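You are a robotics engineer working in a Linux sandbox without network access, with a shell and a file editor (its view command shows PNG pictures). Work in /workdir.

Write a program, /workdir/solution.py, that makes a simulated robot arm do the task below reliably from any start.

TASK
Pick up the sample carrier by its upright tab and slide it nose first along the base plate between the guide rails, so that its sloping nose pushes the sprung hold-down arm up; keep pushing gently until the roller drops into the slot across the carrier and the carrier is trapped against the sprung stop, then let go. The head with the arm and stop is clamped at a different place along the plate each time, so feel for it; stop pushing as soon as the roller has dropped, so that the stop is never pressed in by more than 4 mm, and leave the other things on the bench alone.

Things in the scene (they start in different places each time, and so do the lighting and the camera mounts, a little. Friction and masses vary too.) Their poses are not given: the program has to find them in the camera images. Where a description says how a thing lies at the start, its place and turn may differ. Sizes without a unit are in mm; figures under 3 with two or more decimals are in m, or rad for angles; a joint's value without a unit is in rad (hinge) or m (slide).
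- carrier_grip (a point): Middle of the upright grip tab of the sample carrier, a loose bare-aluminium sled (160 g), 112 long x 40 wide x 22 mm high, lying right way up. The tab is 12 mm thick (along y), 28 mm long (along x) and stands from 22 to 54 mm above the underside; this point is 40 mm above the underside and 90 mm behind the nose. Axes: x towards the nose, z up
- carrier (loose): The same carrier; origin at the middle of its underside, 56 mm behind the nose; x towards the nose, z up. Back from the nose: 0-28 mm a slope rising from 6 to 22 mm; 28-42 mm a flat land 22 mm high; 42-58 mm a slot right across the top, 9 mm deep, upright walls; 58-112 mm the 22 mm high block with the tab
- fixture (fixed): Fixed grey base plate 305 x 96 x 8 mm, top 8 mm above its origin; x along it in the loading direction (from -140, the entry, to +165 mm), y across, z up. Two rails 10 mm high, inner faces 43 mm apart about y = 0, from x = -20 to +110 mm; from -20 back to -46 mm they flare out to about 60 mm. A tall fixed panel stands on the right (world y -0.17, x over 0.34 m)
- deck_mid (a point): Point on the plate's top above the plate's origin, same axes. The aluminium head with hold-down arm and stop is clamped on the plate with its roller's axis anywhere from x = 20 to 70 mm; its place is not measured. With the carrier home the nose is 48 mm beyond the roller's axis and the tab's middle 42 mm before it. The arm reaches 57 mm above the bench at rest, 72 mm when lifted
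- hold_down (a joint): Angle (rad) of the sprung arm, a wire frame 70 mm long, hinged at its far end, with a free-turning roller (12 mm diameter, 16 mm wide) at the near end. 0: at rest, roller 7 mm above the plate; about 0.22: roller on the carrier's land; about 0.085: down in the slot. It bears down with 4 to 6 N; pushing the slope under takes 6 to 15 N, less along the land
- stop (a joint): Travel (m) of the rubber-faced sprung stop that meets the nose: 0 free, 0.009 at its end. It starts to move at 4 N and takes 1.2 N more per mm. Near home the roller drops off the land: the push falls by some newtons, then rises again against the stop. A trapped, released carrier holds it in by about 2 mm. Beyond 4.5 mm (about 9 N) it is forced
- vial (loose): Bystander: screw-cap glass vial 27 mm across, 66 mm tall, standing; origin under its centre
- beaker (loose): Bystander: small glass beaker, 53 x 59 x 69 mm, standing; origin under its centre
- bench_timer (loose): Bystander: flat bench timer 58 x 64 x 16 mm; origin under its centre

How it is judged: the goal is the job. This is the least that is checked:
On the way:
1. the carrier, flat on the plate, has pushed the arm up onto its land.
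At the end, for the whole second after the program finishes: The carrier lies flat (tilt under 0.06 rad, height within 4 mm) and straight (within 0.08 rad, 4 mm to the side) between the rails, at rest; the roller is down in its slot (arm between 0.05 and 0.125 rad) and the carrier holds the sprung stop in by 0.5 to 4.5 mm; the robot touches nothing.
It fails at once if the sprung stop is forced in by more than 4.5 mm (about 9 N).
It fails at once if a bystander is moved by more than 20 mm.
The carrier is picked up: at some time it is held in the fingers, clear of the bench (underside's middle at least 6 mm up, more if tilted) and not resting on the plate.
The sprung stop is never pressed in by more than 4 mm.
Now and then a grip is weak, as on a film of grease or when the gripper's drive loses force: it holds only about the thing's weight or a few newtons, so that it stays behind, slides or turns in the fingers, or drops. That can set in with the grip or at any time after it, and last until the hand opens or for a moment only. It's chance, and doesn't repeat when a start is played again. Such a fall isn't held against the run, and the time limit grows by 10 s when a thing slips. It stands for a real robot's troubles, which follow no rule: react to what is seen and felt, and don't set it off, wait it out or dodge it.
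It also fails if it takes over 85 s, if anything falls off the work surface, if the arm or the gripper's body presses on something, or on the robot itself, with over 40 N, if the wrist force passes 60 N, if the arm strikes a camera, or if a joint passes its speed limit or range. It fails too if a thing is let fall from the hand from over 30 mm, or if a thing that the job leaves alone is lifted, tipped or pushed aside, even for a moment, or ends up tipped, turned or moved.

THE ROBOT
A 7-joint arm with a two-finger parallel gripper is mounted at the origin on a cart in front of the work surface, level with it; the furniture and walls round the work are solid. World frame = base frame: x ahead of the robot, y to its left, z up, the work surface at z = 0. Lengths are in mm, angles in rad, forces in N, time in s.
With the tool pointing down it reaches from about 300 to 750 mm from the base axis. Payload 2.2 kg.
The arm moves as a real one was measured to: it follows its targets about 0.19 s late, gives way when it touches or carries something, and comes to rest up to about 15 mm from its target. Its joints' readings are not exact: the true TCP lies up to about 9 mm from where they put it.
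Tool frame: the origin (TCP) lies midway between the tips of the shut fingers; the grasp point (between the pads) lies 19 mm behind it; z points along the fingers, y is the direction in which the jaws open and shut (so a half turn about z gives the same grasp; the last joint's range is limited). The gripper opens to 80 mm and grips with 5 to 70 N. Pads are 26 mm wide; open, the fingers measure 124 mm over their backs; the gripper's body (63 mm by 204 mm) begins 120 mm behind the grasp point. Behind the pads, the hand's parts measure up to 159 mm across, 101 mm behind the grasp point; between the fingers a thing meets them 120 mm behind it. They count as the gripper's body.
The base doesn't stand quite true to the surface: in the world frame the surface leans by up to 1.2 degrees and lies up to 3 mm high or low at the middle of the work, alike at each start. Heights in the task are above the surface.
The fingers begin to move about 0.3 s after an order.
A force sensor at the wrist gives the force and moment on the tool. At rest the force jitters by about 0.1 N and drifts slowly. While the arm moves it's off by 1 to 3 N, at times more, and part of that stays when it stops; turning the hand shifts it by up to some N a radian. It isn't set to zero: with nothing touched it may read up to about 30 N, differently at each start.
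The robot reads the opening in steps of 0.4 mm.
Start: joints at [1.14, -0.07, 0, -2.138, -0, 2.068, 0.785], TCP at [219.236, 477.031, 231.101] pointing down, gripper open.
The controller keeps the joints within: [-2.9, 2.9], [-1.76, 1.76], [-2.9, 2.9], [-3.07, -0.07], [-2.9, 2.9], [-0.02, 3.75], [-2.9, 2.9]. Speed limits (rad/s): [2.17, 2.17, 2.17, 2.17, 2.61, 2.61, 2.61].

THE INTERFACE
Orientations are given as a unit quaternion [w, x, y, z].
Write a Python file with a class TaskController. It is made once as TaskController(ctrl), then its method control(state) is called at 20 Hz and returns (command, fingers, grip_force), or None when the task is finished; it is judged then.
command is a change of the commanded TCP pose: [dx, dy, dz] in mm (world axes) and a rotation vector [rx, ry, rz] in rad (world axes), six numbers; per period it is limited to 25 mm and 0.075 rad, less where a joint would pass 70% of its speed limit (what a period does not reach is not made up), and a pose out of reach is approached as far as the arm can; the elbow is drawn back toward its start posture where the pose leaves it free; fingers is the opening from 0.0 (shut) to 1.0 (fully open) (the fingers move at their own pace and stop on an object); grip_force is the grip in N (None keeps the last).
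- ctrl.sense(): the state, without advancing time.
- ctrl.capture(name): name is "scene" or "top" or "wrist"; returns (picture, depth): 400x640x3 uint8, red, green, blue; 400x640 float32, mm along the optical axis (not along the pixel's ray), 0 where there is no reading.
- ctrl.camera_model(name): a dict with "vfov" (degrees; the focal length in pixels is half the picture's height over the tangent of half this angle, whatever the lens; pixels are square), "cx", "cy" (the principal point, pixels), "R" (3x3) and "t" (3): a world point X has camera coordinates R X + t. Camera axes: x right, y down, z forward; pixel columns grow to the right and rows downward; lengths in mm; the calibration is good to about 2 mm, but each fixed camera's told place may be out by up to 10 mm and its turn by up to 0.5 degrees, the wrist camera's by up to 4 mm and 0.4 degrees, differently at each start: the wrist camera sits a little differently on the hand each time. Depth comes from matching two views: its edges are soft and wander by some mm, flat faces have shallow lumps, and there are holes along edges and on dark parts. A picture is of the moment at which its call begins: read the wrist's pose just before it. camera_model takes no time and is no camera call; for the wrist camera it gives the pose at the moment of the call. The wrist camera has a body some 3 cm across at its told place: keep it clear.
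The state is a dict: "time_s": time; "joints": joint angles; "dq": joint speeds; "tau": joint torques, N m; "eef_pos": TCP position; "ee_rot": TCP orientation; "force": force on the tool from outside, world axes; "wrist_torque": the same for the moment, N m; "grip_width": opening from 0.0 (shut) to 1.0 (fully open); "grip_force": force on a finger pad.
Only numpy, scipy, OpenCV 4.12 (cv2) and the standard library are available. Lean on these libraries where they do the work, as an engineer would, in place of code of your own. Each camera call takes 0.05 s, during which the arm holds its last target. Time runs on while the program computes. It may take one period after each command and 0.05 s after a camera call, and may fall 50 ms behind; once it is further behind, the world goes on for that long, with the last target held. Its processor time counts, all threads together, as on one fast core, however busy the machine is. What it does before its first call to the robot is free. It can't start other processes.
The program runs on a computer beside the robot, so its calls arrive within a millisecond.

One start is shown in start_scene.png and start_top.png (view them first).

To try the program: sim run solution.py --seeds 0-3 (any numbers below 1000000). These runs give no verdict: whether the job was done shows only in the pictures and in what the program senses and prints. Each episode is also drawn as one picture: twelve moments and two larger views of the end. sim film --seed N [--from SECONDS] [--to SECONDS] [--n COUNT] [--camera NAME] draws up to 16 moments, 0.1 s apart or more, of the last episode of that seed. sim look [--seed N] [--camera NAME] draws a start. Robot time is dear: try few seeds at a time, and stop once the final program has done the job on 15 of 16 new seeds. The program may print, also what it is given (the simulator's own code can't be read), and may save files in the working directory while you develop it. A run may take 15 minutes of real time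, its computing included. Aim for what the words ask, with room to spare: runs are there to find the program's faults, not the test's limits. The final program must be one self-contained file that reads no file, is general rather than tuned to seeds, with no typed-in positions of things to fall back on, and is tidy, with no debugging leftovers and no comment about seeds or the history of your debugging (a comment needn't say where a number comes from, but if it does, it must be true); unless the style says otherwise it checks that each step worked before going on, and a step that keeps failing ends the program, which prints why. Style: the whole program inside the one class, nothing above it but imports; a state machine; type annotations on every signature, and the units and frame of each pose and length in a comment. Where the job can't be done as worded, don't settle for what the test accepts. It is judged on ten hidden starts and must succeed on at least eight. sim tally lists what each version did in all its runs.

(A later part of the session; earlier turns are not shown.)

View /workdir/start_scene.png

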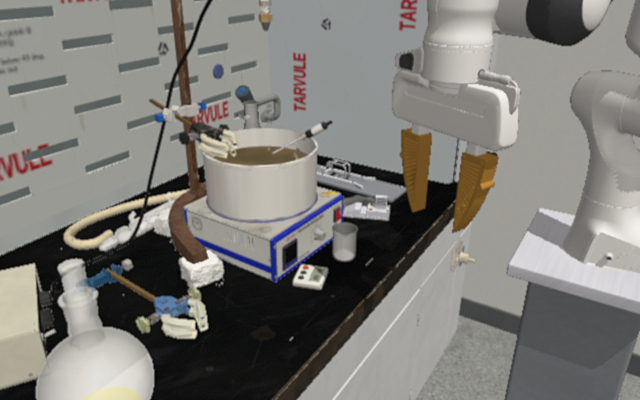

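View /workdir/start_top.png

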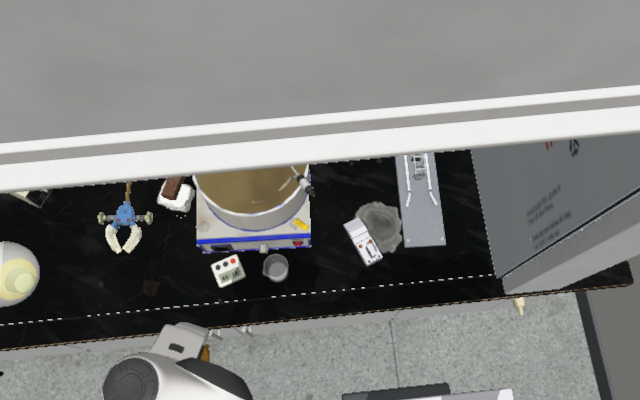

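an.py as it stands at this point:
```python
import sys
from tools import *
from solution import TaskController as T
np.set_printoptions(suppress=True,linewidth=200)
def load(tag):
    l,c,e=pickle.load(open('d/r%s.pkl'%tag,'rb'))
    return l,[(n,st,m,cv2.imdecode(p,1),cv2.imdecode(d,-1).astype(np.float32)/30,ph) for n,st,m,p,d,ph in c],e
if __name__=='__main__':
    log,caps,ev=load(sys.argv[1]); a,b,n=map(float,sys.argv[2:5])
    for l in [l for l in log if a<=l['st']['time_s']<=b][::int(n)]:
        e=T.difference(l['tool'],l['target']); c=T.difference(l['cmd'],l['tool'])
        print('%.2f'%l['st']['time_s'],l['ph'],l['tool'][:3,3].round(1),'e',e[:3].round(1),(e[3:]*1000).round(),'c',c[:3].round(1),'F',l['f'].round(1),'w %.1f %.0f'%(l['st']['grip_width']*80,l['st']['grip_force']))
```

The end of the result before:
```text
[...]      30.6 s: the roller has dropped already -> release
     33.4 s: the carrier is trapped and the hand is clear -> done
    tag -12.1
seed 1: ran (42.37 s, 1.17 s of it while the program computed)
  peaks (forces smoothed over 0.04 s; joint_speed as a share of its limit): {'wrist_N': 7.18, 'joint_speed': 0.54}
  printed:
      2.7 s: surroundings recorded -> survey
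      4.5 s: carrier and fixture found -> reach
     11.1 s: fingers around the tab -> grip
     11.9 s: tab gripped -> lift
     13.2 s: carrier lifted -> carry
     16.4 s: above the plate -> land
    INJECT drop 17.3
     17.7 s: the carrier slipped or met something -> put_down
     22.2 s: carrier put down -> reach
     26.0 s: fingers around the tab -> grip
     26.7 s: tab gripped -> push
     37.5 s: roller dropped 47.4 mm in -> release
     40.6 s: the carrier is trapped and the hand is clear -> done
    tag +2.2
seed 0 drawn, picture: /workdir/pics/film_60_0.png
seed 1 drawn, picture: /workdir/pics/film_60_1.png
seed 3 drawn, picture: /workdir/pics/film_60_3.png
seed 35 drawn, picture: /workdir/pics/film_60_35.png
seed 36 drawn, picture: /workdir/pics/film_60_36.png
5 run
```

```bash
cd /workdir; python3 - <<'E'
from an import *
for tag in ('+6.8','+7.4','+2.2'):
    log,caps,ev=load(tag)
    for e in ev:
        if e['n'] in('grip','push','done'): print(tag,round(e['t'],1),e['n'],T.difference(T.inverse(e['deck'])@e['carrier'],np.eye(4)).round(3))
    L=[l for l in log if l['ph']=='release']; F=np.array([l['st']['force'] for l in L]); print('release F range',np.ptp(F[15:],axis=0).round(1))
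E
python3 an.py +7.4 12 17 3; sim film --seed 3 --from 13.5 --to 27 --n 12 --camera wrist; cat solution.py
```

```text
+6.8 10.5 grip [-110.229  138.99    -7.418    0.003    0.004   -1.741]
+6.8 22.6 grip [-104.958   60.436   -2.047   -0.115   -0.045   -0.76 ]
+6.8 29.2 push [-110.973   -4.505   21.101   -0.002   -0.      -0.001]
+6.8 42.8 done [15.581 -1.197  0.08  -0.    -0.001  0.005]
release F range [1.1 1.1 0.8]
+7.4 8.8 grip [-112.925  185.675   -7.363   -0.      -0.001    1.534]
+7.4 21.3 grip [-105.082   17.039   -2.181    0.001   -0.001    0.144]
+7.4 27.6 push [-108.267   -4.755   19.615   -0.004    0.014   -0.008]
+7.4 42.8 done [51.429 -0.123  0.186 -0.007 -0.007 -0.006]
release F range [0.9 0.7 1.2]
+2.2 11.1 grip [-63.326 182.034  -7.098   0.001  -0.001   1.806]
+2.2 26.0 grip [-103.629   -1.472    0.076   -0.004   -0.004    0.003]
+2.2 26.7 push [-103.613    0.65     0.098    0.005   -0.001    0.002]
+2.2 40.6 done [25.953 -0.961  0.267 -0.006 -0.005  0.002]
release F range [0.9 1.3 1.1]
12.04 carry [465.6  27.1  56.1] e [ 7.4 20.5  0.6] [  2.  12. 224.] c [-10.4 -28.4   8.1] F [ 0.9  2.3 -2. ] w 25.1 50
12.19 carry [458.9  12.4  56.1] e [ 7.7 22.4 -0.1] [  3.   9. 234.] c [-10.  -29.9   8.6] F [ 1.8  3.  -1.6] w 25.1 50
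12.39 carry [450.7  -8.2  56.5] e [ 5.3 15.6 -0.1] [  2.   6. 174.] c [ -7.6 -24.    8.6] F [ 1.7  3.9 -2.3] w 25.1 50
12.54 put_down [445.9 -20.5  57.5] e [-1.4 -4.2  0.5] [ -0.  -2. -49.] c [-0.3 -1.9  7.9] F [2.9 4.2 0.2] w 31.4 0
12.69 put_down [444.5 -27.4  60.4] e [ -2.8 -11.1   3.4] [ -1.  -8. -92.] c [ 2.4 10.   3.5] F [2.5 2.8 0.1] w 45.3 0
12.84 put_down [445.5 -22.   61.6] e [-1.8 -5.7  4.6] [ -0. -10. -48.] c [1.8 5.8 0.5] F [ 2.2  3.6 -0.1] w 47.8 0
12.99 put_down [445.7 -16.7  61.6] e [-1.6 -0.3  9.1] [ -0. -10. -22.] c [ 2.1 -0.2 -5.6] F [ 0.1 -0.1  0.2] w 48.1 0
13.14 put_down [445.3 -15.3  60.9] e [-1.9  1.2 12.9] [ -1.  -9. -11.] c [  3.1  -2.4 -11.8] F [ 0.3 -0.2  0.5] w 48.1 0
13.29 put_down [444.3 -15.5  56.8] e [-3.   1.  13.3] [-2. -4. -5.] c [  5.3  -2.4 -14.8] F [ 0.1 -0.2  0.2] w 48.1 0
13.44 put_down [444.4 -16.   49.8] e [-2.8  0.6 10.8] [-4. -2. -1.] c [  6.1  -2.2 -13.6] F [-0.3  0.5  0.5] w 41.9 0
13.59 put_down [443.9 -16.8  42.2] e [-3.4 -0.1  6.8] [-6.  1.  1.] c [ 7.8 -1.3 -9.6] F [-0.5  0.1  2.6] w 27.6 2
13.74 put_down [445.3 -17.   41.8] e [0. 0. 0.] [0. 0. 0.] c [  6.3  -1.1 -10.5] F [-3.3  0.4  9. ] w 25.1 50
13.89 put_down [445.3 -17.   41.8] e [0. 0. 0.] [0. 0. 0.] c [  6.3  -1.  -10.5] F [-3.4  0.6  9.7] w 25.1 50
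14.04 put_down [445.4 -17.   41.8] e [0. 0. 0.] [0. 0. 0.] c [  6.2  -1.1 -10.6] F [-1.7  0.6  6.5] w 27.6 3
14.19 put_down [445.7 -17.6  37.8] e [0. 0. 0.] [0. 0. 0.] c [ 5.9 -0.4 -6.6] F [ 0.1 -0.1  0.1] w 40.8 0
14.34 put_down [444.8 -18.   33.1] e [0. 0. 0.] [0. 0. 0.] c [ 6.8 -0.  -1.9] F [ 0.  -0.1 -0. ] w 52.7 0
14.49 put_down [444.5 -18.   32. ] e [0. 0. 0.] [0. 0. 0.] c [ 7.1 -0.1 -0.7] F [-0.  -0.1  0.3] w 54.1 0
14.64 put_down [444.7 -17.9  32.1] e [ 0.1  0.  -0.4] [ 0. -0. -0.] c [ 7.  -0.1 -0.3] F [ 0.1 -0.2  0. ] w 54.1 0
14.79 put_down [444.9 -17.8  32.2] e [ 0.3  0.  -2.3] [ 0. -0. -0.] c [ 6.7 -0.2  1.5] F [ 0.  -0.1  0.1] w 54.1 0
14.94 put_down [445.5 -17.8  32.5] e [ 0.8  0.  -5.4] [ 1. -1. -0.] c [ 5.8 -0.2  5.2] F [-0.1 -0.2  0. ] w 54.1 0
15.09 put_down [446.9 -17.8  33.3] e [ 2.2 -0.  -9.3] [ 1. -4. -0.] c [ 3.5 -0.2 10.5] F [-0.3  0.2  0.2] w 54.1 0
15.24 put_down [449.2 -17.7  34.9] e [  4.5  -0.1 -13.2] [ 1. -8.  0.] c [-0.6 -0.2 16.7] F [ 0.3  0.2 -0.3] w 54.1 0
15.39 put_down [451.  -17.5  39.2] e [  6.2   0.1 -15.1] [  1. -14.   0.] c [-4.7 -0.4 21.2] F [ 0.2 -0.3 -0.1] w 54.1 0
15.54 put_down [449.8 -17.   46.8] e [  5.    0.4 -14.1] [  3. -10.  -0.] c [-5.  -0.9 21.7] F [-0.1 -0.3 -0.2] w 54.1 0
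15.69 put_down [448.3 -16.6  56.2] e [  3.5   0.7 -11.3] [ 4. -8. -0.] c [-4.5 -1.6 19.4] F [ 0.4 -0.1 -0.2] w 54.1 0
15.84 put_down [447.1 -16.2  64.7] e [ 2.3  1.  -9.2] [ 5. -6. -0.] c [-3.9 -2.2 17.1] F [0.1 0.2 0.1] w 54.1 0
15.99 put_down [446.1 -15.9  71.7] e [ 1.2  1.2 -8.2] [ 6. -5. -0.] c [-3.  -2.9 16.1] F [-0.2  0.   0.2] w 54.1 0
16.14 put_down [445.5 -15.7  77.7] e [ 0.6  1.3 -7.5] [ 7. -3. -0.] c [-2.6 -3.5 15.5] F [ 0.2  0.  -0.1] w 54.1 0
16.29 put_down [445.4 -15.5  83.3] e [ 0.5  1.4 -6.2] [ 7. -2. -0.] c [-2.6 -4.2 14.3] F [ 0.1 -0.3  0.1] w 54.1 0
16.44 put_down [445.4 -15.4  88.2] e [ 0.5  1.5 -4.2] [ 7. -2.  0.] c [-2.7 -4.7 12.2] F [-0.2 -0.2  0.1] w 54.1 0
16.59 put_down [445.3 -15.4  92.2] e [ 0.4  1.5 -1.8] [ 7. -2.  0.] c [-2.7 -5.2  9.6] F [-0.1 -0.   0. ] w 54.1 0
16.74 put_down [445.1 -15.7  94.5] e [0.2 1.1 0.5] [ 6. -2.  2.] c [-2.5 -5.2  6.9] F [0.  0.2 0.1] w 54.1 0
17.00 reach [444.8 -16.4  95.2] e [-0.1  1.6  0.3] [ 4. -1. 16.] c [-2.2 -5.8  6.7] F [ 0.1 -0.2  0.1] w 54.1 0
picture: /workdir/pics/part_1_3.png
import itertools
from typing import Any, Callable, Generator, Optional

import cv2
import numpy as np
from scipy.optimize import least_squares
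from scipy.spatial import cKDTree
from scipy.spatial.transform import Rotation


class TaskController:
    """Loads the sample carrier into the sprung fixture.

    The tab is gripped by its two ends, with the wrist camera on the carrier's left. The hand's
    narrow side then faces the panel, the rear pad pushes the tab squarely, and the camera sees
    the hold-down arm throughout the push.

    Each state is a generator that yields one command per period and returns the next state.

    Units: mm, rad, N, s. A pose is a 4x4 matrix; `a_in_b` is the pose of a in frame b, and a pose
    without such a suffix is in the world frame. Frames:
      tool     origin at the TCP, z along the fingers, y along the jaws, camera on the +x side
      carrier  origin at the middle of its underside, x to the nose, z up
      deck     origin on the plate's top (deck_mid), x in the loading direction, z up
      bench    the world frame tilted and raised onto the work surface
    """

    Steps = Generator[np.ndarray, None, Any]

    # Carrier (mm, carrier frame). Boxes are (centre, half size).
    NOSE_X = 56.0
    TAB_TOP = np.array([-34.0, 0.0, 54.0])
    TAB_BOX = ((-34, 0, 38), (14, 6, 16))
    BLOCK_BOX = ((-29, 0, 11), (27, 20, 11))
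    SLOT_BOX = ((0, 0, 6.5), (28, 20, 6.5))
    NOSE_BOX = ((35, 0, 11), (21, 20, 11))
    CARRIER_BOX = ((0, 0, 11), (56, 20, 11))
    GRIP_POINT = np.array([-34.0, 0.0, 28.0])  # where the TCP goes

    # Fixture (mm, deck frame).
    PLATE_BOX = ((12.5, 0, -4), (152.5, 48, 4))
    RAIL_BOX = ((32, 24.5, 5), (78, 3, 5))
    LANDING_X = -52.0  # the nose when the carrier is set on the plate
    # The nose beyond the roller's axis (mm) when the land begins, when it ends, and at home.
    LAND_START, LAND_END, HOME = 28.0, 42.0, 48.0
    TRAPPED_LIFT = (3.0, 9.5)  # mm, range of the arm's top above its rest height
    PANEL_X, PANEL_Y = 340.0, -170.0  # mm, world: near edge and face of the tall panel

    # Hand (mm, tool frame): fingertips, fingers, finger slides, body, camera.
    HAND_BOXES = (((0, 0, -20), (13, 44, 20)), ((0, 0, -80), (15, 66, 40)),
                  ((0, 0, -130), (20, 70, 12)), ((0, 0, -185), (32, 102, 46)),
                  ((83, 16, -184), (18, 18, 18)))
    FULL_OPENING, WIDE_OPENING, NARROW_OPENING = 80.0, 54.0, 40.0  # mm
    GRIP_FORCE = 50.0  # N
    WRIST_ZERO = 0.785  # rad, last joint with the tool's x pointing away from the base
    WRIST_RANGE = 2.75  # rad, used part of the last joint's range

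    # A grip is (turn, lean) in rad: the tool's x from the nose about the carrier's z, and the hand's
    # lean towards its camera. The other grips only serve to move the carrier to a better place;
    # those that are askew turn it on the bench as the fingers shut.
    LOADING_GRIP = (np.pi / 2, 0.0)
    OTHER_GRIPS = ((-np.pi / 2, 0.0), (0.0, 0.0), (0.0, 0.3), (0.2, 0.3), (-0.2, 0.3),
                   (0.3, 0.3), (-0.3, 0.3), (0.42, 0.3), (-0.42, 0.3))

    # TCP viewpoints (mm, world): one on the way in, then those over the middle of the arm's reach.
    SCOUT_POINT = (430.0, 190.0, 290.0)
    VIEWPOINTS = ((480.0, 70.0, 220.0), (520.0, -30.0, 220.0), (430.0, 130.0, 260.0))
    HOVER = 62.0  # mm, TCP above the grip point for a close look
    CARRY_HEIGHTS = (26.0, 50.0, 85.0)  # mm, carrier above the bench; the lowest free one is used

    PERIOD = 0.05  # s
    LAG = 0.19  # s, of the arm behind its target
    MAX_TRIES = 8

    def __init__(self, ctrl: Any) -> None:
        self.ctrl = ctrl
        self.states: dict[str, Callable[[], TaskController.Steps]] = {
            state.__name__: state for state in (
                self.scout, self.survey, self.reach, self.grip, self.lift, self.carry, self.land,
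                self.push, self.release, self.reposition, self.put_down, self.regrip, self.back_off)}
        self.machine = self.run()
        self.state: dict = {}
        self.opening = self.FULL_OPENING  # mm, ordered
        self.tool = self.target = self.commanded = np.eye(4)  # measured, wanted, commanded; world
        self.recent_targets: list[tuple[float, np.ndarray]] = []  # time (s) and pose (world)
        self.trim = np.zeros(6)  # mm and rad, world axes: integral part of the servo
        self.force_zero = np.zeros(3)  # N, world axes
        self.last_picture: tuple[dict, np.ndarray] = ({}, np.zeros(0))  # camera model, depth (mm)
        self.bench = np.eye(4)  # world
        self.deck: Optional[np.ndarray] = None  # world
        self.carrier = np.eye(4)  # world, as last seen
        self.carrier_in_tool = np.eye(4)
        self.scouted = self.obstacles = np.zeros((0, 3))  # mm, world
        self.chosen_grip = self.LOADING_GRIP
        self.jaw_bias = 0.0  # mm, tool y at which the camera sees the middle of the jaws
        self.held_width = 0.0  # mm
        self.held_pixels = (np.zeros(0, int), np.zeros(0, int))  # rows and columns on the carrier
        self.held_depth = np.zeros(0)  # mm, wrist depth at held_pixels
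        self.roller_x: Optional[float] = None  # mm, deck frame
        self.arm_rest = 0.0  # mm, deck frame: height of the hold-down arm's top at rest

    # ------------------------------------------------------------------ state machine

    def control(self, state: dict) -> Optional[tuple[np.ndarray, float, float]]:
        """Returns the next command, or None when the machine has ended."""
        self.read(state)
        command = next(self.machine, None)
        if command is None:
            return None
        return command, self.opening / self.FULL_OPENING, self.GRIP_FORCE

    def run(self) -> Steps:
        """Runs the states until the job is done or one of them has been tried too often."""
        self.target = self.commanded = self.tool
        self.tare()
        tries = dict.fromkeys(self.states, 0)
        name = "scout"
        while name in self.states:
            tries[name] += 1
            if tries[name] > self.MAX_TRIES:
                name = self.report("failed", f"'{name}' was tried {self.MAX_TRIES} times")
            else:
                name = yield from self.states[name]()

    def report(self, next_state: str, why: str) -> str:
        """Prints why the machine goes to next_state, and returns that state."""
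        print(f"{self.state['time_s']:5.1f} s: {why} -> {next_state}")
        return next_state

    def scout(self) -> Steps:
        """Records, on the way in, the things that stand to the left of the work."""
        self.opening = 20.0
        if not (yield from self.travel(self.view_pose(self.SCOUT_POINT), tolerance=20)):
            return self.report("failed", "the hand met something on its way in")
        self.scouted = self.away_from_hand((yield from self.look()))
        return self.report("survey", "surroundings recorded")

    def survey(self) -> Steps:
        """Finds the bench, the fixture, the carrier and the obstacles from above."""
        self.opening = 20.0
        for viewpoint in self.VIEWPOINTS:
            if not (yield from self.travel(self.view_pose(viewpoint), tolerance=15)):
                return self.report("failed", "the hand met something on its way to the viewpoint")
            points = yield from self.look()
            self.bench = self.fit_bench(points)
            if self.deck is None:
                self.deck = self.find_deck(points)
            carrier = self.find_carrier(points)
            if self.deck is not None and carrier is not None:
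                self.carrier = carrier
                self.map_obstacles(self.away_from_hand(points))
                return self.report("reach", "carrier and fixture found")
        missing = "fixture" if self.deck is None else "upright carrier"
        return self.report("failed", f"no {missing} in view")

    def reach(self) -> Steps:
        """Chooses a grip, has a close look at the tab and lowers the fingers around it."""
        choice = self.choose_grip()
        if choice is None:
            return self.report("failed", "no grip on the tab is clear of the other things")
        self.chosen_grip = choice
        self.open_fingers()
        hover = self.raised(self.grip_pose(self.carrier, choice), self.HOVER)
        if not (yield from self.travel(hover, tolerance=6)):
            return self.report("failed", "the hand met something on its way to the carrier")
        carrier = self.fit_carrier((yield from self.look()), self.carrier)
        if carrier is None:
            return self.report("survey", "the carrier is not where it was seen")
        self.carrier = self.levelled(carrier)
        grip = self.grip_pose(self.carrier, choice)
        if ((yield from self.move(grip @ self.pose((0, 0, -34)), speed=60, tolerance=2.5))
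                and (yield from self.move(grip, speed=30, tolerance=2, limit=5))):
            return self.report("grip", "fingers around the tab")
        if np.linalg.norm(self.difference(grip, self.tool)[:3]) < 7:
            yield from self.move(self.raised(self.tool, 4), speed=30, tolerance=1.5, limit=25)
            return self.report("grip", "fingertips touched the block beside the tab")
        yield from self.withdraw()
        return self.report("survey", "the fingers met something on the way down")

    def grip(self) -> Steps:
        """Shuts the fingers and checks that they hold the tab firmly."""
        tab_size = 28.0 if abs(self.chosen_grip[0]) > 1 else 12.0  # mm, between the pads
        self.tare()
        self.opening = 0.0
        yield from self.wait_for_fingers()
        carrier = self.fit_carrier(self.cloud(), self.squared(self.carrier, self.chosen_grip))
        if carrier is None or not tab_size - 7 < self.width() < tab_size + 2:  # the pads flex
            return (yield from self.let_go(f"the tab is not in the jaws ({self.width():.1f} mm)"))
        self.note_hold(carrier)
        self.chosen_grip = (self.square_turn(self.chosen_grip[0]), self.chosen_grip[1])
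        self.jaw_bias = self.apply(self.carrier_in_tool, self.GRIP_POINT)[1]
        if self.state["grip_force"] < 0.7 * self.GRIP_FORCE:
            return self.report("regrip", f"weak grip ({self.state['grip_force']:.0f} N)")
< truncated lines 243-711 >
...e[1], -plane[0], 0]))

    def map_obstacles(self, points: np.ndarray) -> None:
        """Maps (mm, world) all that is neither bench nor carrier, solid to 60 mm below what is seen."""
        def per_cell(cloud: np.ndarray, least: int) -> np.ndarray:
            """One point of each 6 mm cell above the bench that holds at least `least` points."""
            cloud = cloud[self.into(self.bench, cloud)[:, 2] > 5]
            cells = np.floor(cloud / 6) @ (1e6, 1e3, 1)
            _, first, counts = np.unique(cells, return_index=True, return_counts=True)
            return cloud[first[counts >= least]]

        seen = self.away_from_carrier(per_cell(np.vstack([self.scouted, points]), 3), 12)
        self.scouted = self.away_from_carrier(self.scouted, 12)
        solid = per_cell(np.vstack([seen - (0, 0, depth) for depth in (0, 20, 40, 60)]), 1)
        panel = [(x, self.PANEL_Y, z) for x in np.arange(self.PANEL_X, 900, 10)
                 for z in range(10, 450, 20)]
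        self.obstacles = np.vstack([solid, panel])

    def away_from_hand(self, points: np.ndarray) -> np.ndarray:
        """The points (mm, world) too far from the TCP to be smear from the fingertips."""
        return points[np.linalg.norm(points - self.tool[:3, 3], axis=1) > 90]

    def away_from_carrier(self, points: np.ndarray, margin: float) -> np.ndarray:
        """The points (mm, world) more than `margin` (mm) from the carrier as last seen."""
        return points[self.carrier_distance(self.into(self.carrier, points)) > margin]

    def match(self, points: np.ndarray, template: np.ndarray, heights: tuple[float, float],
              spacing: int, clip: float) -> list[np.ndarray]:
        """The level poses (world) at which a template best matches the height map of `points`.

        The template's points (mm) are relative to an anchor, which is tried on every `spacing`th
        2 mm cell whose height above the bench is within `heights`. Errors count up to `clip` mm.
        """
        cell, size = 2.0, 500
        corner = self.tool[:2, 3] - cell * size / 2
        local = self.into(self.bench, points)
        index = ((local[:, :2] - corner) / cell).astype(int)
        inside = np.all((index >= 0) & (index < size), axis=1)
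        grid = np.full((size, size), -100.0, np.float32)
        np.maximum.at(grid, tuple(index[inside].T), local[inside, 2].astype(np.float32))
        anchors = np.argwhere((grid > heights[0]) & (grid < heights[1]))
        anchors = anchors[np.all(anchors % spacing == 0, axis=1)]
        if len(anchors) == 0:
            return []
        flat = anchors @ (size, 1)
        levels = grid.take(flat)
        wanted = (levels[:, None] + template[:, 2]).astype(np.float32)
        matches = []
        for yaw in np.arange(0, 2 * np.pi, 0.09):
            offsets = np.rint(self.apply(self.pose((0, 0, 0), yaw), template)[:, :2] / cell)
            found = grid.take(flat[:, None] + offsets.astype(int) @ (size, 1), mode="clip")
            cost = np.where(found < -50, 0.6 * clip, np.minimum(np.abs(found - wanted), clip))
            cost = cost.mean(axis=1)
            best = cost.argmin()
            position = np.r_[corner + (anchors[best] + 0.5) * cell, levels[best]]
            matches.append((cost[best], self.bench @ self.pose(position, yaw)))
        return [pose for _, pose in sorted(matches, key=lambda match: match[0])[:4]]

    def carrier_top(self) -> np.ndarray:
        """Points on the carrier's upward faces (mm, carrier frame), the tab left out."""
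        profile = [(-50, 22), (-40, 22), (-28, 22), (-16, 22), (-8, 22), (6, 13), (18, 22), (24, 22)]
        profile += [(x, 6 + (self.NOSE_X - x) * 16 / 28) for x in (32, 38, 44, 50)]
        return np.array([(x, y, z) for x, z in profile for y in (-15, -8, 0, 8, 15)
                         if x > -16 or abs(y) > 10], float)

    def find_carrier(self, points: np.ndarray) -> Optional[np.ndarray]:
        """The carrier's pose (world), searched for among all the points."""
        tab = [self.TAB_TOP + (x, y, 0) for x in (-10, -5, 0, 5, 10) for y in (-2, 2)]
        around = [(x, y, 0) for x in range(-50, 51, 20) for y in (-28, 28)]
        template = np.vstack([self.carrier_top(), tab, around]) - self.TAB_TOP
        for anchor in self.match(points, template, (44, 72), 2, 12.0):
            carrier = self.fit_carrier(points, anchor @ self.pose(-self.TAB_TOP))
            if carrier is not None:
                return self.levelled(carrier)
        return None

    def find_deck(self, points: np.ndarray) -> Optional[np.ndarray]:
        """The deck's pose (world), searched for among all the points."""
        anchor = np.array([0.0, 38.0, 0.0])
        plate = [(x, y, 0) for x in range(-134, 160, 29) for y in (-41, 41)]
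        plate += [(x, y, 0) for x in (-134, -100, -66) for y in (-24, 0, 24)]
        rails = [(x, y, 9) for x in range(-15, 106, 20) for y in (-24.5, 24.5)]
        around = [(x, y, -8) for x in range(-134, 160, 29) for y in (-55, 55)]
        around += [(x, y, -8) for x in (-147, 172) for y in (-30, 0, 30)]
        for pose in self.match(points, np.array(plate + rails + around) - anchor, (6, 10.5), 2, 6.0):
            deck = self.fit_deck(points, pose @ self.pose(-anchor))
            if deck is not None:
                return deck
        return None

    def carrier_distance(self, points: np.ndarray) -> np.ndarray:
        """Signed distance (mm) of points in the carrier frame from the carrier."""
        slope = ((points[:, 2] - 6) * 28 + (points[:, 0] - self.NOSE_X) * 16) / np.hypot(16, 28)
        parts = [self.box_distance(points, box)
                 for box in (self.TAB_BOX, self.BLOCK_BOX, self.SLOT_BOX)]
        return np.min(parts + [np.maximum(self.box_distance(points, self.NOSE_BOX), slope)], axis=0)

    def deck_distance(self, points: np.ndarray) -> np.ndarray:
        """Signed distance (mm) of points in the deck frame from the plate and its rails."""
        folded = points.copy()
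        folded[:, 1] = np.abs(points[:, 1]) - np.maximum(-20 - points[:, 0], 0) * 8.5 / 26
        return np.minimum(self.box_distance(points, self.PLATE_BOX),
                          self.box_distance(folded, self.RAIL_BOX))

    def fit(self, points: np.ndarray, guess: np.ndarray,
            distance: Callable[[np.ndarray], np.ndarray],
            usable: Callable[[np.ndarray], np.ndarray]) -> tuple[np.ndarray, np.ndarray]:
        """Fits a shape to the usable points near it.

        Returns its pose (world) and the points that lie on it (mm, in its own frame).
        """
        pose = guess
        for gate, scale in ((9.0, 2.0), (4.0, 1.0), (2.5, 0.6)):
            local = self.into(pose, points)
            local = local[usable(local)]
            local = self.thinned(local[np.abs(distance(local)) < gate], 2500)
            if len(local) < 100:
                break
            step = least_squares(lambda p: distance(self.apply(self.moved(np.eye(4), p), local)),
                                 np.zeros(6), x_scale=np.repeat([1.0, 0.02], 3), loss="soft_l1",
                                 f_scale=scale, max_nfev=10, ftol=1e-3).x
            pose = pose @ self.inverse(self.moved(np.eye(4), step))
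        local = self.into(pose, points)
        return pose, local[np.abs(distance(local)) < 2]

    def fit_carrier(self, points: np.ndarray, guess: np.ndarray) -> Optional[np.ndarray]:
        """The carrier's pose (world) near a guess, or None if too little of it is seen there."""
        near = points[np.all(np.abs(self.into(guess, points) - (0, 0, 30)) < (72, 36, 42), axis=1)]
        pose, on = self.fit(near, guess, self.carrier_distance, lambda p: p[:, 2] > 11.5)
        return pose if self.coverage(on, self.carrier_top()) > 0.55 else None

    def fit_deck(self, points: np.ndarray, guess: np.ndarray) -> Optional[np.ndarray]:
        """The deck's pose (world) near a guess, or None if too little of it is seen there."""
        near = points[np.all(np.abs(self.into(guess, points) - (12, 0, 4)) < (170, 64, 18), axis=1)]
        pose, on = self.fit(near, guess, self.deck_distance,
                            lambda p: (p[:, 2] > -5) & ((p[:, 0] < 5) | (np.abs(p[:, 1]) > 20)))
        marks = [(x, y, z) for x in range(-15, 106, 10) for y, z in ((24.5, 9), (-24.5, 9), (42, 0))]
        return pose if self.coverage(on, np.array(marks)) > 0.5 else None

    def refit_deck(self, points: np.ndarray) -> bool:
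        """Updates the deck's pose from a close picture's points; returns whether it was seen."""
        deck = self.fit_deck(self.away_from_carrier(points, 3), self.deck)
        if deck is not None:
            self.deck = deck
        return deck is not None

    def arm_top(self, points: np.ndarray, start: float, end: float) -> np.ndarray:
        """The points (mm, deck frame) on top of the hold-down arm between two x (mm, deck)."""
        local = self.into(self.deck, points)
        x, y, z = local.T
        return local[(x > start) & (x < end) & (np.abs(y) < 17) & (z > 38) & (z < 72)]

    def arm_height(self, points: np.ndarray) -> float:
        """The height (mm, deck frame) of the arm's top near the roller; NaN if it is not seen."""
        top = self.arm_top(points, self.roller_x + 2, self.roller_x + 26)
        return float(np.percentile(top[:, 2], 80)) if len(top) > 20 else np.nan

    def locate_arm(self, points: np.ndarray) -> bool:
        """Notes the resting arm's height and its near end, which stands over the roller."""
        top = self.arm_top(points, 5, 140)
        if len(top) < 50:
            return False
        self.roller_x = float(np.percentile(top[:, 0], 2)) + 1
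        self.arm_rest = self.arm_height(points)
        return bool(np.isfinite(self.arm_rest))

    def roller_dropped(self, points: np.ndarray, nose_x: float) -> bool:
        """Whether the nose (mm, deck x) has brought the slot to the roller and the arm is down."""
        low, high = self.TRAPPED_LIFT
        return (nose_x - self.roller_x > self.LAND_END - 3
                and low < self.arm_height(points) - self.arm_rest < high)

    def note_hold(self, carrier: np.ndarray) -> None:
        """Records how the carrier (world) sits in the hand and how it looks in the last picture."""
        self.carrier = carrier
        self.carrier_in_tool = self.inverse(self.tool) @ carrier
        self.held_width = self.width()
        camera, depth = self.last_picture
        seen = self.apply(carrier, self.carrier_top()) @ camera["R"].T + camera["t"]
        pixels = seen[:, :2] / seen[:, 2:] * self.focal_length(camera) + (camera["cx"], camera["cy"])
        columns, rows = np.clip(np.rint(pixels), 0, (639, 399)).astype(int).T
        depth = depth[rows, columns]
        visible = np.abs(depth - seen[:, 2]) < 3
        self.held_pixels, self.held_depth = (rows[visible], columns[visible]), depth[visible]

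    def has_slipped(self, use_camera: bool) -> bool:
        """Whether the grip has gone slack or the carrier has shifted in it since note_hold."""
        if self.state["grip_force"] < 0.3 * self.GRIP_FORCE or abs(self.width() - self.held_width) > 5:
            return True
        if not use_camera:
            return False
        depth = self.ctrl.capture("wrist")[1][self.held_pixels]
        changed = (depth > 0) & (np.abs(depth - self.held_depth) > 3.5)
        return changed.sum() > 0.3 * len(changed)

    def still_held(self, points: np.ndarray) -> bool:
        """Whether the carrier is seen within 4 mm of its place in the hand; notes it if so."""
        expected = self.tool @ self.carrier_in_tool
        carrier = self.fit_carrier(points, expected)
        if carrier is None:
            return False
        top = self.carrier_top()
        if np.linalg.norm(self.apply(carrier, top) - self.apply(expected, top), axis=1).max() > 4:
            return False
        self.note_hold(carrier)
        return True

    def levelled(self, carrier: np.ndarray) -> np.ndarray:
        """The carrier's pose (world), made parallel to the bench if it is nearly so."""
        tilt = np.cross(carrier[:3, 2], self.bench[:3, 2])
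        return self.moved(carrier, np.r_[0, 0, 0, tilt]) if np.linalg.norm(tilt) < 0.05 else carrier

    # ------------------------------------------------------------------ geometry

    @staticmethod
    def pose(position: Any, turn: Any = 0.0) -> np.ndarray:
        """A pose from a position (mm) and a Rotation or an angle (rad) about z."""
        rotation = turn if isinstance(turn, Rotation) else Rotation.from_rotvec([0, 0, turn])
        matrix = np.eye(4)
        matrix[:3, :3], matrix[:3, 3] = rotation.as_matrix(), position
        return matrix

    @staticmethod
    def inverse(pose: np.ndarray) -> np.ndarray:
        return np.linalg.inv(pose)

    @staticmethod
    def apply(pose: np.ndarray, points: np.ndarray) -> np.ndarray:
        """Points (mm) given in the pose's own frame, in its parent frame."""
        return points @ pose[:3, :3].T + pose[:3, 3]

    @staticmethod
    def into(pose: np.ndarray, points: np.ndarray) -> np.ndarray:
        """Points (mm) given in the pose's parent frame, in its own frame."""
        return (points - pose[:3, 3]) @ pose[:3, :3]

    @staticmethod
    def heading(pose: np.ndarray) -> float:
        """The direction (rad) of the pose's x about its parent's z."""
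        return float(np.arctan2(pose[1, 0], pose[0, 0]))

    @staticmethod
    def difference(goal: np.ndarray, start: np.ndarray) -> np.ndarray:
        """The shift (mm) and rotation vector (rad) from start to goal, in their parent's axes."""
        turn = Rotation.from_matrix(goal[:3, :3] @ start[:3, :3].T)
        return np.r_[goal[:3, 3] - start[:3, 3], turn.as_rotvec()]

    @staticmethod
    def moved(pose: np.ndarray, change: np.ndarray) -> np.ndarray:
        """The pose after a shift (mm) and a turn (rad) about its origin, in its parent's axes."""
        result = pose.copy()
        result[:3, :3] = Rotation.from_rotvec(change[3:]).as_matrix() @ pose[:3, :3]
        result[:3, 3] += change[:3]
        return result

    def raised(self, pose: np.ndarray, height: float) -> np.ndarray:
        """The pose (world) moved by `height` (mm) along the bench's normal."""
        return self.pose(self.bench[:3, 2] * height) @ pose

    @staticmethod
    def box_distance(points: np.ndarray, box: Any) -> np.ndarray:
        """Signed distance (mm) of points from a (centre, half size) box in the same frame."""
        beyond = np.abs(points - box[0]) - box[1]
        return np.linalg.norm(np.maximum(beyond, 0), axis=1) + np.minimum(beyond.max(axis=1), 0)

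    @staticmethod
    def thinned(points: np.ndarray, count: int) -> np.ndarray:
        return points[::len(points) // count + 1]

    @staticmethod
    def coverage(points: np.ndarray, marks: np.ndarray) -> float:
        """The share of the marks that have a point within 3 mm."""
        return float(np.mean(cKDTree(points).query(marks)[0] < 3)) if len(points) else 0.0
```

View /workdir/pics/part_1_3.png

```bash
cd /workdir; python3 an.py +6.8 28.5 29.5 2; python3 an.py +6.8 39.3 43 2
```

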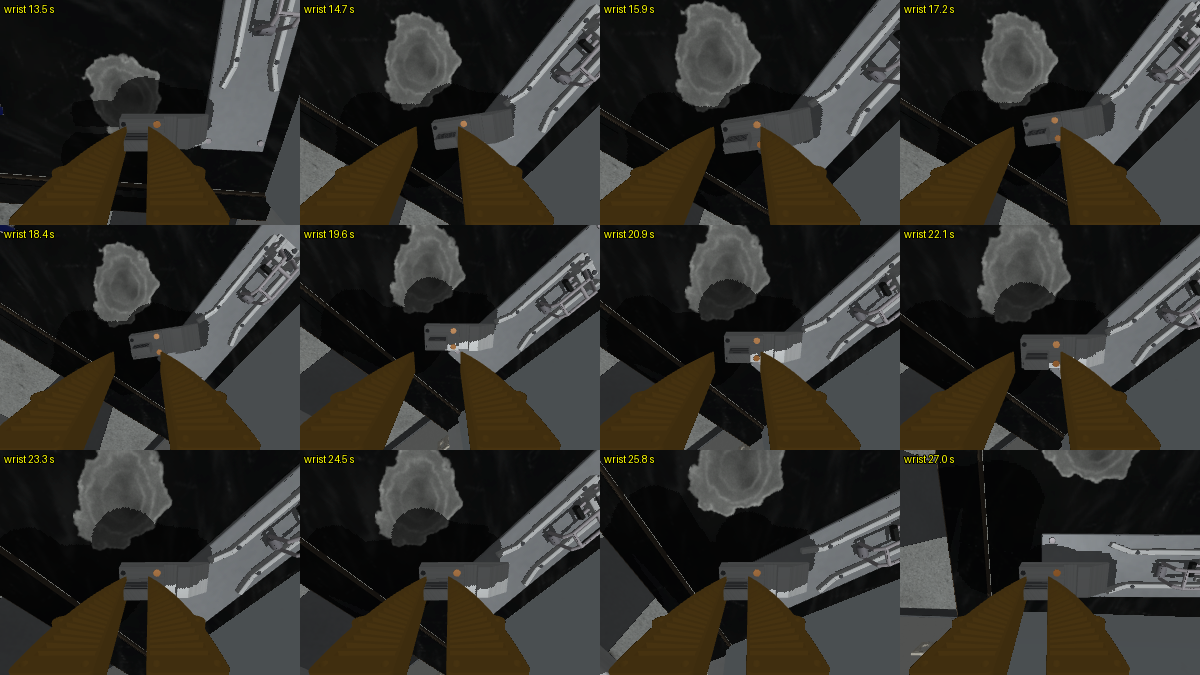

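```text
28.51 land [ 474.7 -100.5   42.4] e [-0.4  0.6  1.3] [-0. -5.  6.] c [ 8.3 -0.2  0.6] F [-0.   0.1  0.1] w 25.1 50
28.61 land [ 474.9 -100.6   42.5] e [-0.2  0.6  2.6] [-0. -5.  6.] c [ 8.1 -0.2 -0.7] F [ 0.1 -0.2 -0.1] w 25.1 50
28.71 land [ 474.8 -100.8   42.3] e [-0.3  0.4  3.5] [-0. -5.  6.] c [ 8.3 -0.1 -2.1] F [-0.1  0.   0.1] w 25.1 50
28.81 land [ 474.5 -100.9   41.4] e [-0.6  0.3  3.9] [ 0. -3.  5.] c [ 8.8 -0.1 -2.9] F [-0.2 -0.2  0.2] w 25.1 50
28.91 land [ 474.1 -101.    40.1] e [-1.   0.2  3.8] [ 1. -1.  5.] c [ 9.5 -0.  -3.1] F [-0.  -0.1 -0.1] w 25.1 50
29.01 land [ 473.7 -101.    38.6] e [-1.4  0.2  3.5] [1. 2. 5.] c [10.3 -0.1 -2.9] F [ 0.2 -0.3  0.1] w 25.1 50
29.11 land [ 473.7 -101.    37. ] e [-1.4  0.2  3.1] [1. 3. 5.] c [10.5 -0.1 -2.6] F [ 0.  -0.1  0.2] w 25.1 50
29.21 push [ 474.7 -101.2   36.6] e [-1.4 -0.   0.5] [1. 1. 5.] c [10.5  0.2  0.4] F [-0.1 -0.2  0.3] w 25.1 50
29.31 push [ 475.3 -101.3   36.5] e [-3.  -0.2  0.5] [1. 0. 4.] c [11.9  0.4  0.3] F [-0.2 -0.2  0.4] w 25.1 50
29.41 push [ 475.8 -101.2   36.5] e [-4.7 -0.1  0.5] [ 1. -0.  3.] c [13.7  0.2 -0.1] F [-0.2 -0.3  0.4] w 25.1 50
39.31 push [598.1 -98.   36.3] e [0. 0. 0.] [0. 0. 0.] c [ 0.7  2.4 -1.3] F [-0.5 -0.8  3.7] w 25.1 50
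39.46 push [598.1 -98.   36.3] e [0. 0. 0.] [0. 0. 0.] c [-0.1  2.4 -1.3] F [-0.5 -1.   3.1] w 25.1 50
39.56 push [598.1 -98.   36.3] e [0. 0. 0.] [0. 0. 0.] c [-0.1  2.4 -1.3] F [-0.6 -1.1  3.2] w 25.1 50
39.66 release [598.1 -98.   36.3] e [0. 0. 0.] [0. 0. 0.] c [-0.1  2.4 -1.3] F [-0.5 -1.   3.1] w 25.1 50
39.81 release [598.1 -98.   36.3] e [0. 0. 0.] [0. 0. 0.] c [-0.1  2.4 -1.3] F [-0.6 -1.   3.3] w 25.1 50
39.91 release [598.1 -98.   36.3] e [0. 0. 0.] [0. 0. 0.] c [-0.1  2.4 -1.3] F [-0.6 -1.   3.1] w 25.1 50
40.01 release [598.1 -98.   36.3] e [0. 0. 0.] [0. 0. 0.] c [-0.1  2.4 -1.3] F [-0.5 -1.   3.1] w 25.1 50
40.11 release [598.  -98.   36.1] e [0. 0. 0.] [0. 0. 0.] c [ 0.   2.4 -1.2] F [-0.  -0.1  1.7] w 31.4 0
40.21 release [597.8 -97.8  35.6] e [0. 0. 0.] [0. 0. 0.] c [ 0.2  2.2 -0.7] F [-0.3 -0.2  1.6] w 38.7 0
40.31 release [597.6 -97.6  35.2] e [0. 0. 0.] [0. 0. 0.] c [ 0.4  2.  -0.3] F [-0.2 -0.3  1.4] w 39.8 0
40.41 release [597.5 -97.6  35. ] e [0. 0. 0.] [0. 0. 0.] c [ 0.5  2.  -0.1] F [-0.2 -0.2  1.6] w 40.1 0
40.51 release [597.5 -97.6  35. ] e [-0.  -0.  -0.1] [0. 0. 0.] c [0.5 1.9 0.1] F [-0.2 -0.4  1.6] w 40.1 0
40.61 release [597.5 -97.6  35. ] e [-0.  -0.  -0.9] [-0.  0. -0.] c [0.5 2.  0.9] F [-0.3 -0.3  1.5] w 40.1 0
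40.71 release [597.5 -97.5  35. ] e [-0.  -0.  -2.4] [0. 0. 0.] c [0.5 2.  2.5] F [-0.2 -0.3  1.4] w 40.1 0
40.81 release [597.5 -97.6  35. ] e [-0.  -0.1 -4.6] [ 0.  0. -0.] c [0.5 2.  5. ] F [-0.2 -0.3  1.5] w 40.1 0
40.91 release [597.5 -97.5  35. ] e [-0.  -0.1 -7.3] [ 0.  0. -0.] c [0.5 2.1 8.5] F [-0.2 -0.3  1.6] w 40.1 0
41.01 release [597.8 -97.6  35.2] e [  0.3  -0.2 -10.3] [-0. -1.  0.] c [ 0.1  2.2 12.9] F [-0.3 -0.3  1.4] w 40.1 0
41.11 release [598.8 -97.6  36.2] e [  1.2  -0.4 -13. ] [-0. -2.  0.] c [-1.3  2.4 17.2] F [-0.3 -0.2  1.5] w 40.1 0
41.21 release [599.6 -97.7  38.6] e [  2.   -0.5 -14.5] [-0. -1.  0.] c [-2.7  2.7 20.5] F [ 0.1 -0.2  1.3] w 40.1 0
41.31 release [600.  -97.8  42.8] e [  2.4  -0.6 -14.5] [-0. -1.  0.] c [-3.7  2.9 21.7] F [ 0.4 -0.3  1.5] w 40.1 0
41.41 release [600.  -97.7  48.4] e [  2.5  -0.7 -13.2] [-0. -0.  0.] c [-4.3  3.1 21.2] F [-0.2 -0.9  1.4] w 40.1 0
41.51 release [599.8 -97.6  54.5] e [  2.2  -0.6 -11.4] [-1. -1. -0.] c [-4.5  3.1 19.6] F [-0.5 -0.3  1.4] w 40.1 0
41.61 release [599.5 -97.5  60.5] e [ 1.9 -0.6 -9.9] [-1. -1. -0.] c [-4.5  3.2 18. ] F [ 0.4 -0.1  1.9] w 40.1 0
41.71 release [599.  -97.4  65.8] e [ 1.5 -0.5 -8.9] [-1. -1. -0.] c [-4.4  3.2 16.9] F [-0.8 -0.6  1.1] w 40.1 0
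41.81 release [598.6 -97.2  70.4] e [ 1.  -0.5 -8.5] [-1. -1. -0.] c [-4.1  3.2 16.4] F [ 0.1 -0.5  1.5] w 40.1 0
41.91 release [598.1 -97.1  74.4] e [ 0.5 -0.4 -8.4] [-1. -0. -0.] c [-3.5  3.2 16.5] F [-0.2 -0.5  1.8] w 40.1 0
42.01 release [597.6 -97.   78.2] e [ 0.  -0.4 -8.2] [-1.  0. -0.] c [-3.   3.2 16.5] F [-0.1  0.1  1.2] w 40.1 0
42.11 release [597.4 -96.9  82.1] e [-0.2 -0.3 -7.5] [-1.  0. -0.] c [-2.6  3.2 15.9] F [-0.1  0.   1.3] w 40.1 0
42.21 release [597.3 -96.9  86.1] e [-0.3 -0.3 -6.3] [-1.  0. -0.] c [-2.5  3.2 14.8] F [-0.3 -0.3  1.2] w 40.1 0
42.31 release [597.4 -96.8  89.7] e [-0.2 -0.3 -4.8] [-1.  0. -0.] c [-2.6  3.3 13.2] F [0.  0.1 1.6] w 40.1 0
42.41 release [597.5 -96.8  92.8] e [-0.1 -0.3 -3.2] [-1. -0. -0.] c [-2.6  3.3 11.4] F [0.1 0.2 1.6] w 40.1 0
42.51 release [597.5 -96.7  95.3] e [-0.1 -0.3 -1.6] [-1. -0. -0.] c [-2.6  3.4  9.6] F [-0.  -0.6  1.5] w 40.1 0
42.61 release [597.5 -96.7  96.9] e [-0.1 -0.3 -0.1] [-1. -0. -0.] c [-2.6  3.4  7.8] F [-0.2 -0.2  1.6] w 40.1 0
42.71 release [597.4 -96.7  97.7] e [-0.2 -0.3  0.8] [-1. -0. -0.] c [-2.5  3.4  6.8] F [-0.2 -0.2  1.6] w 40.1 0
```

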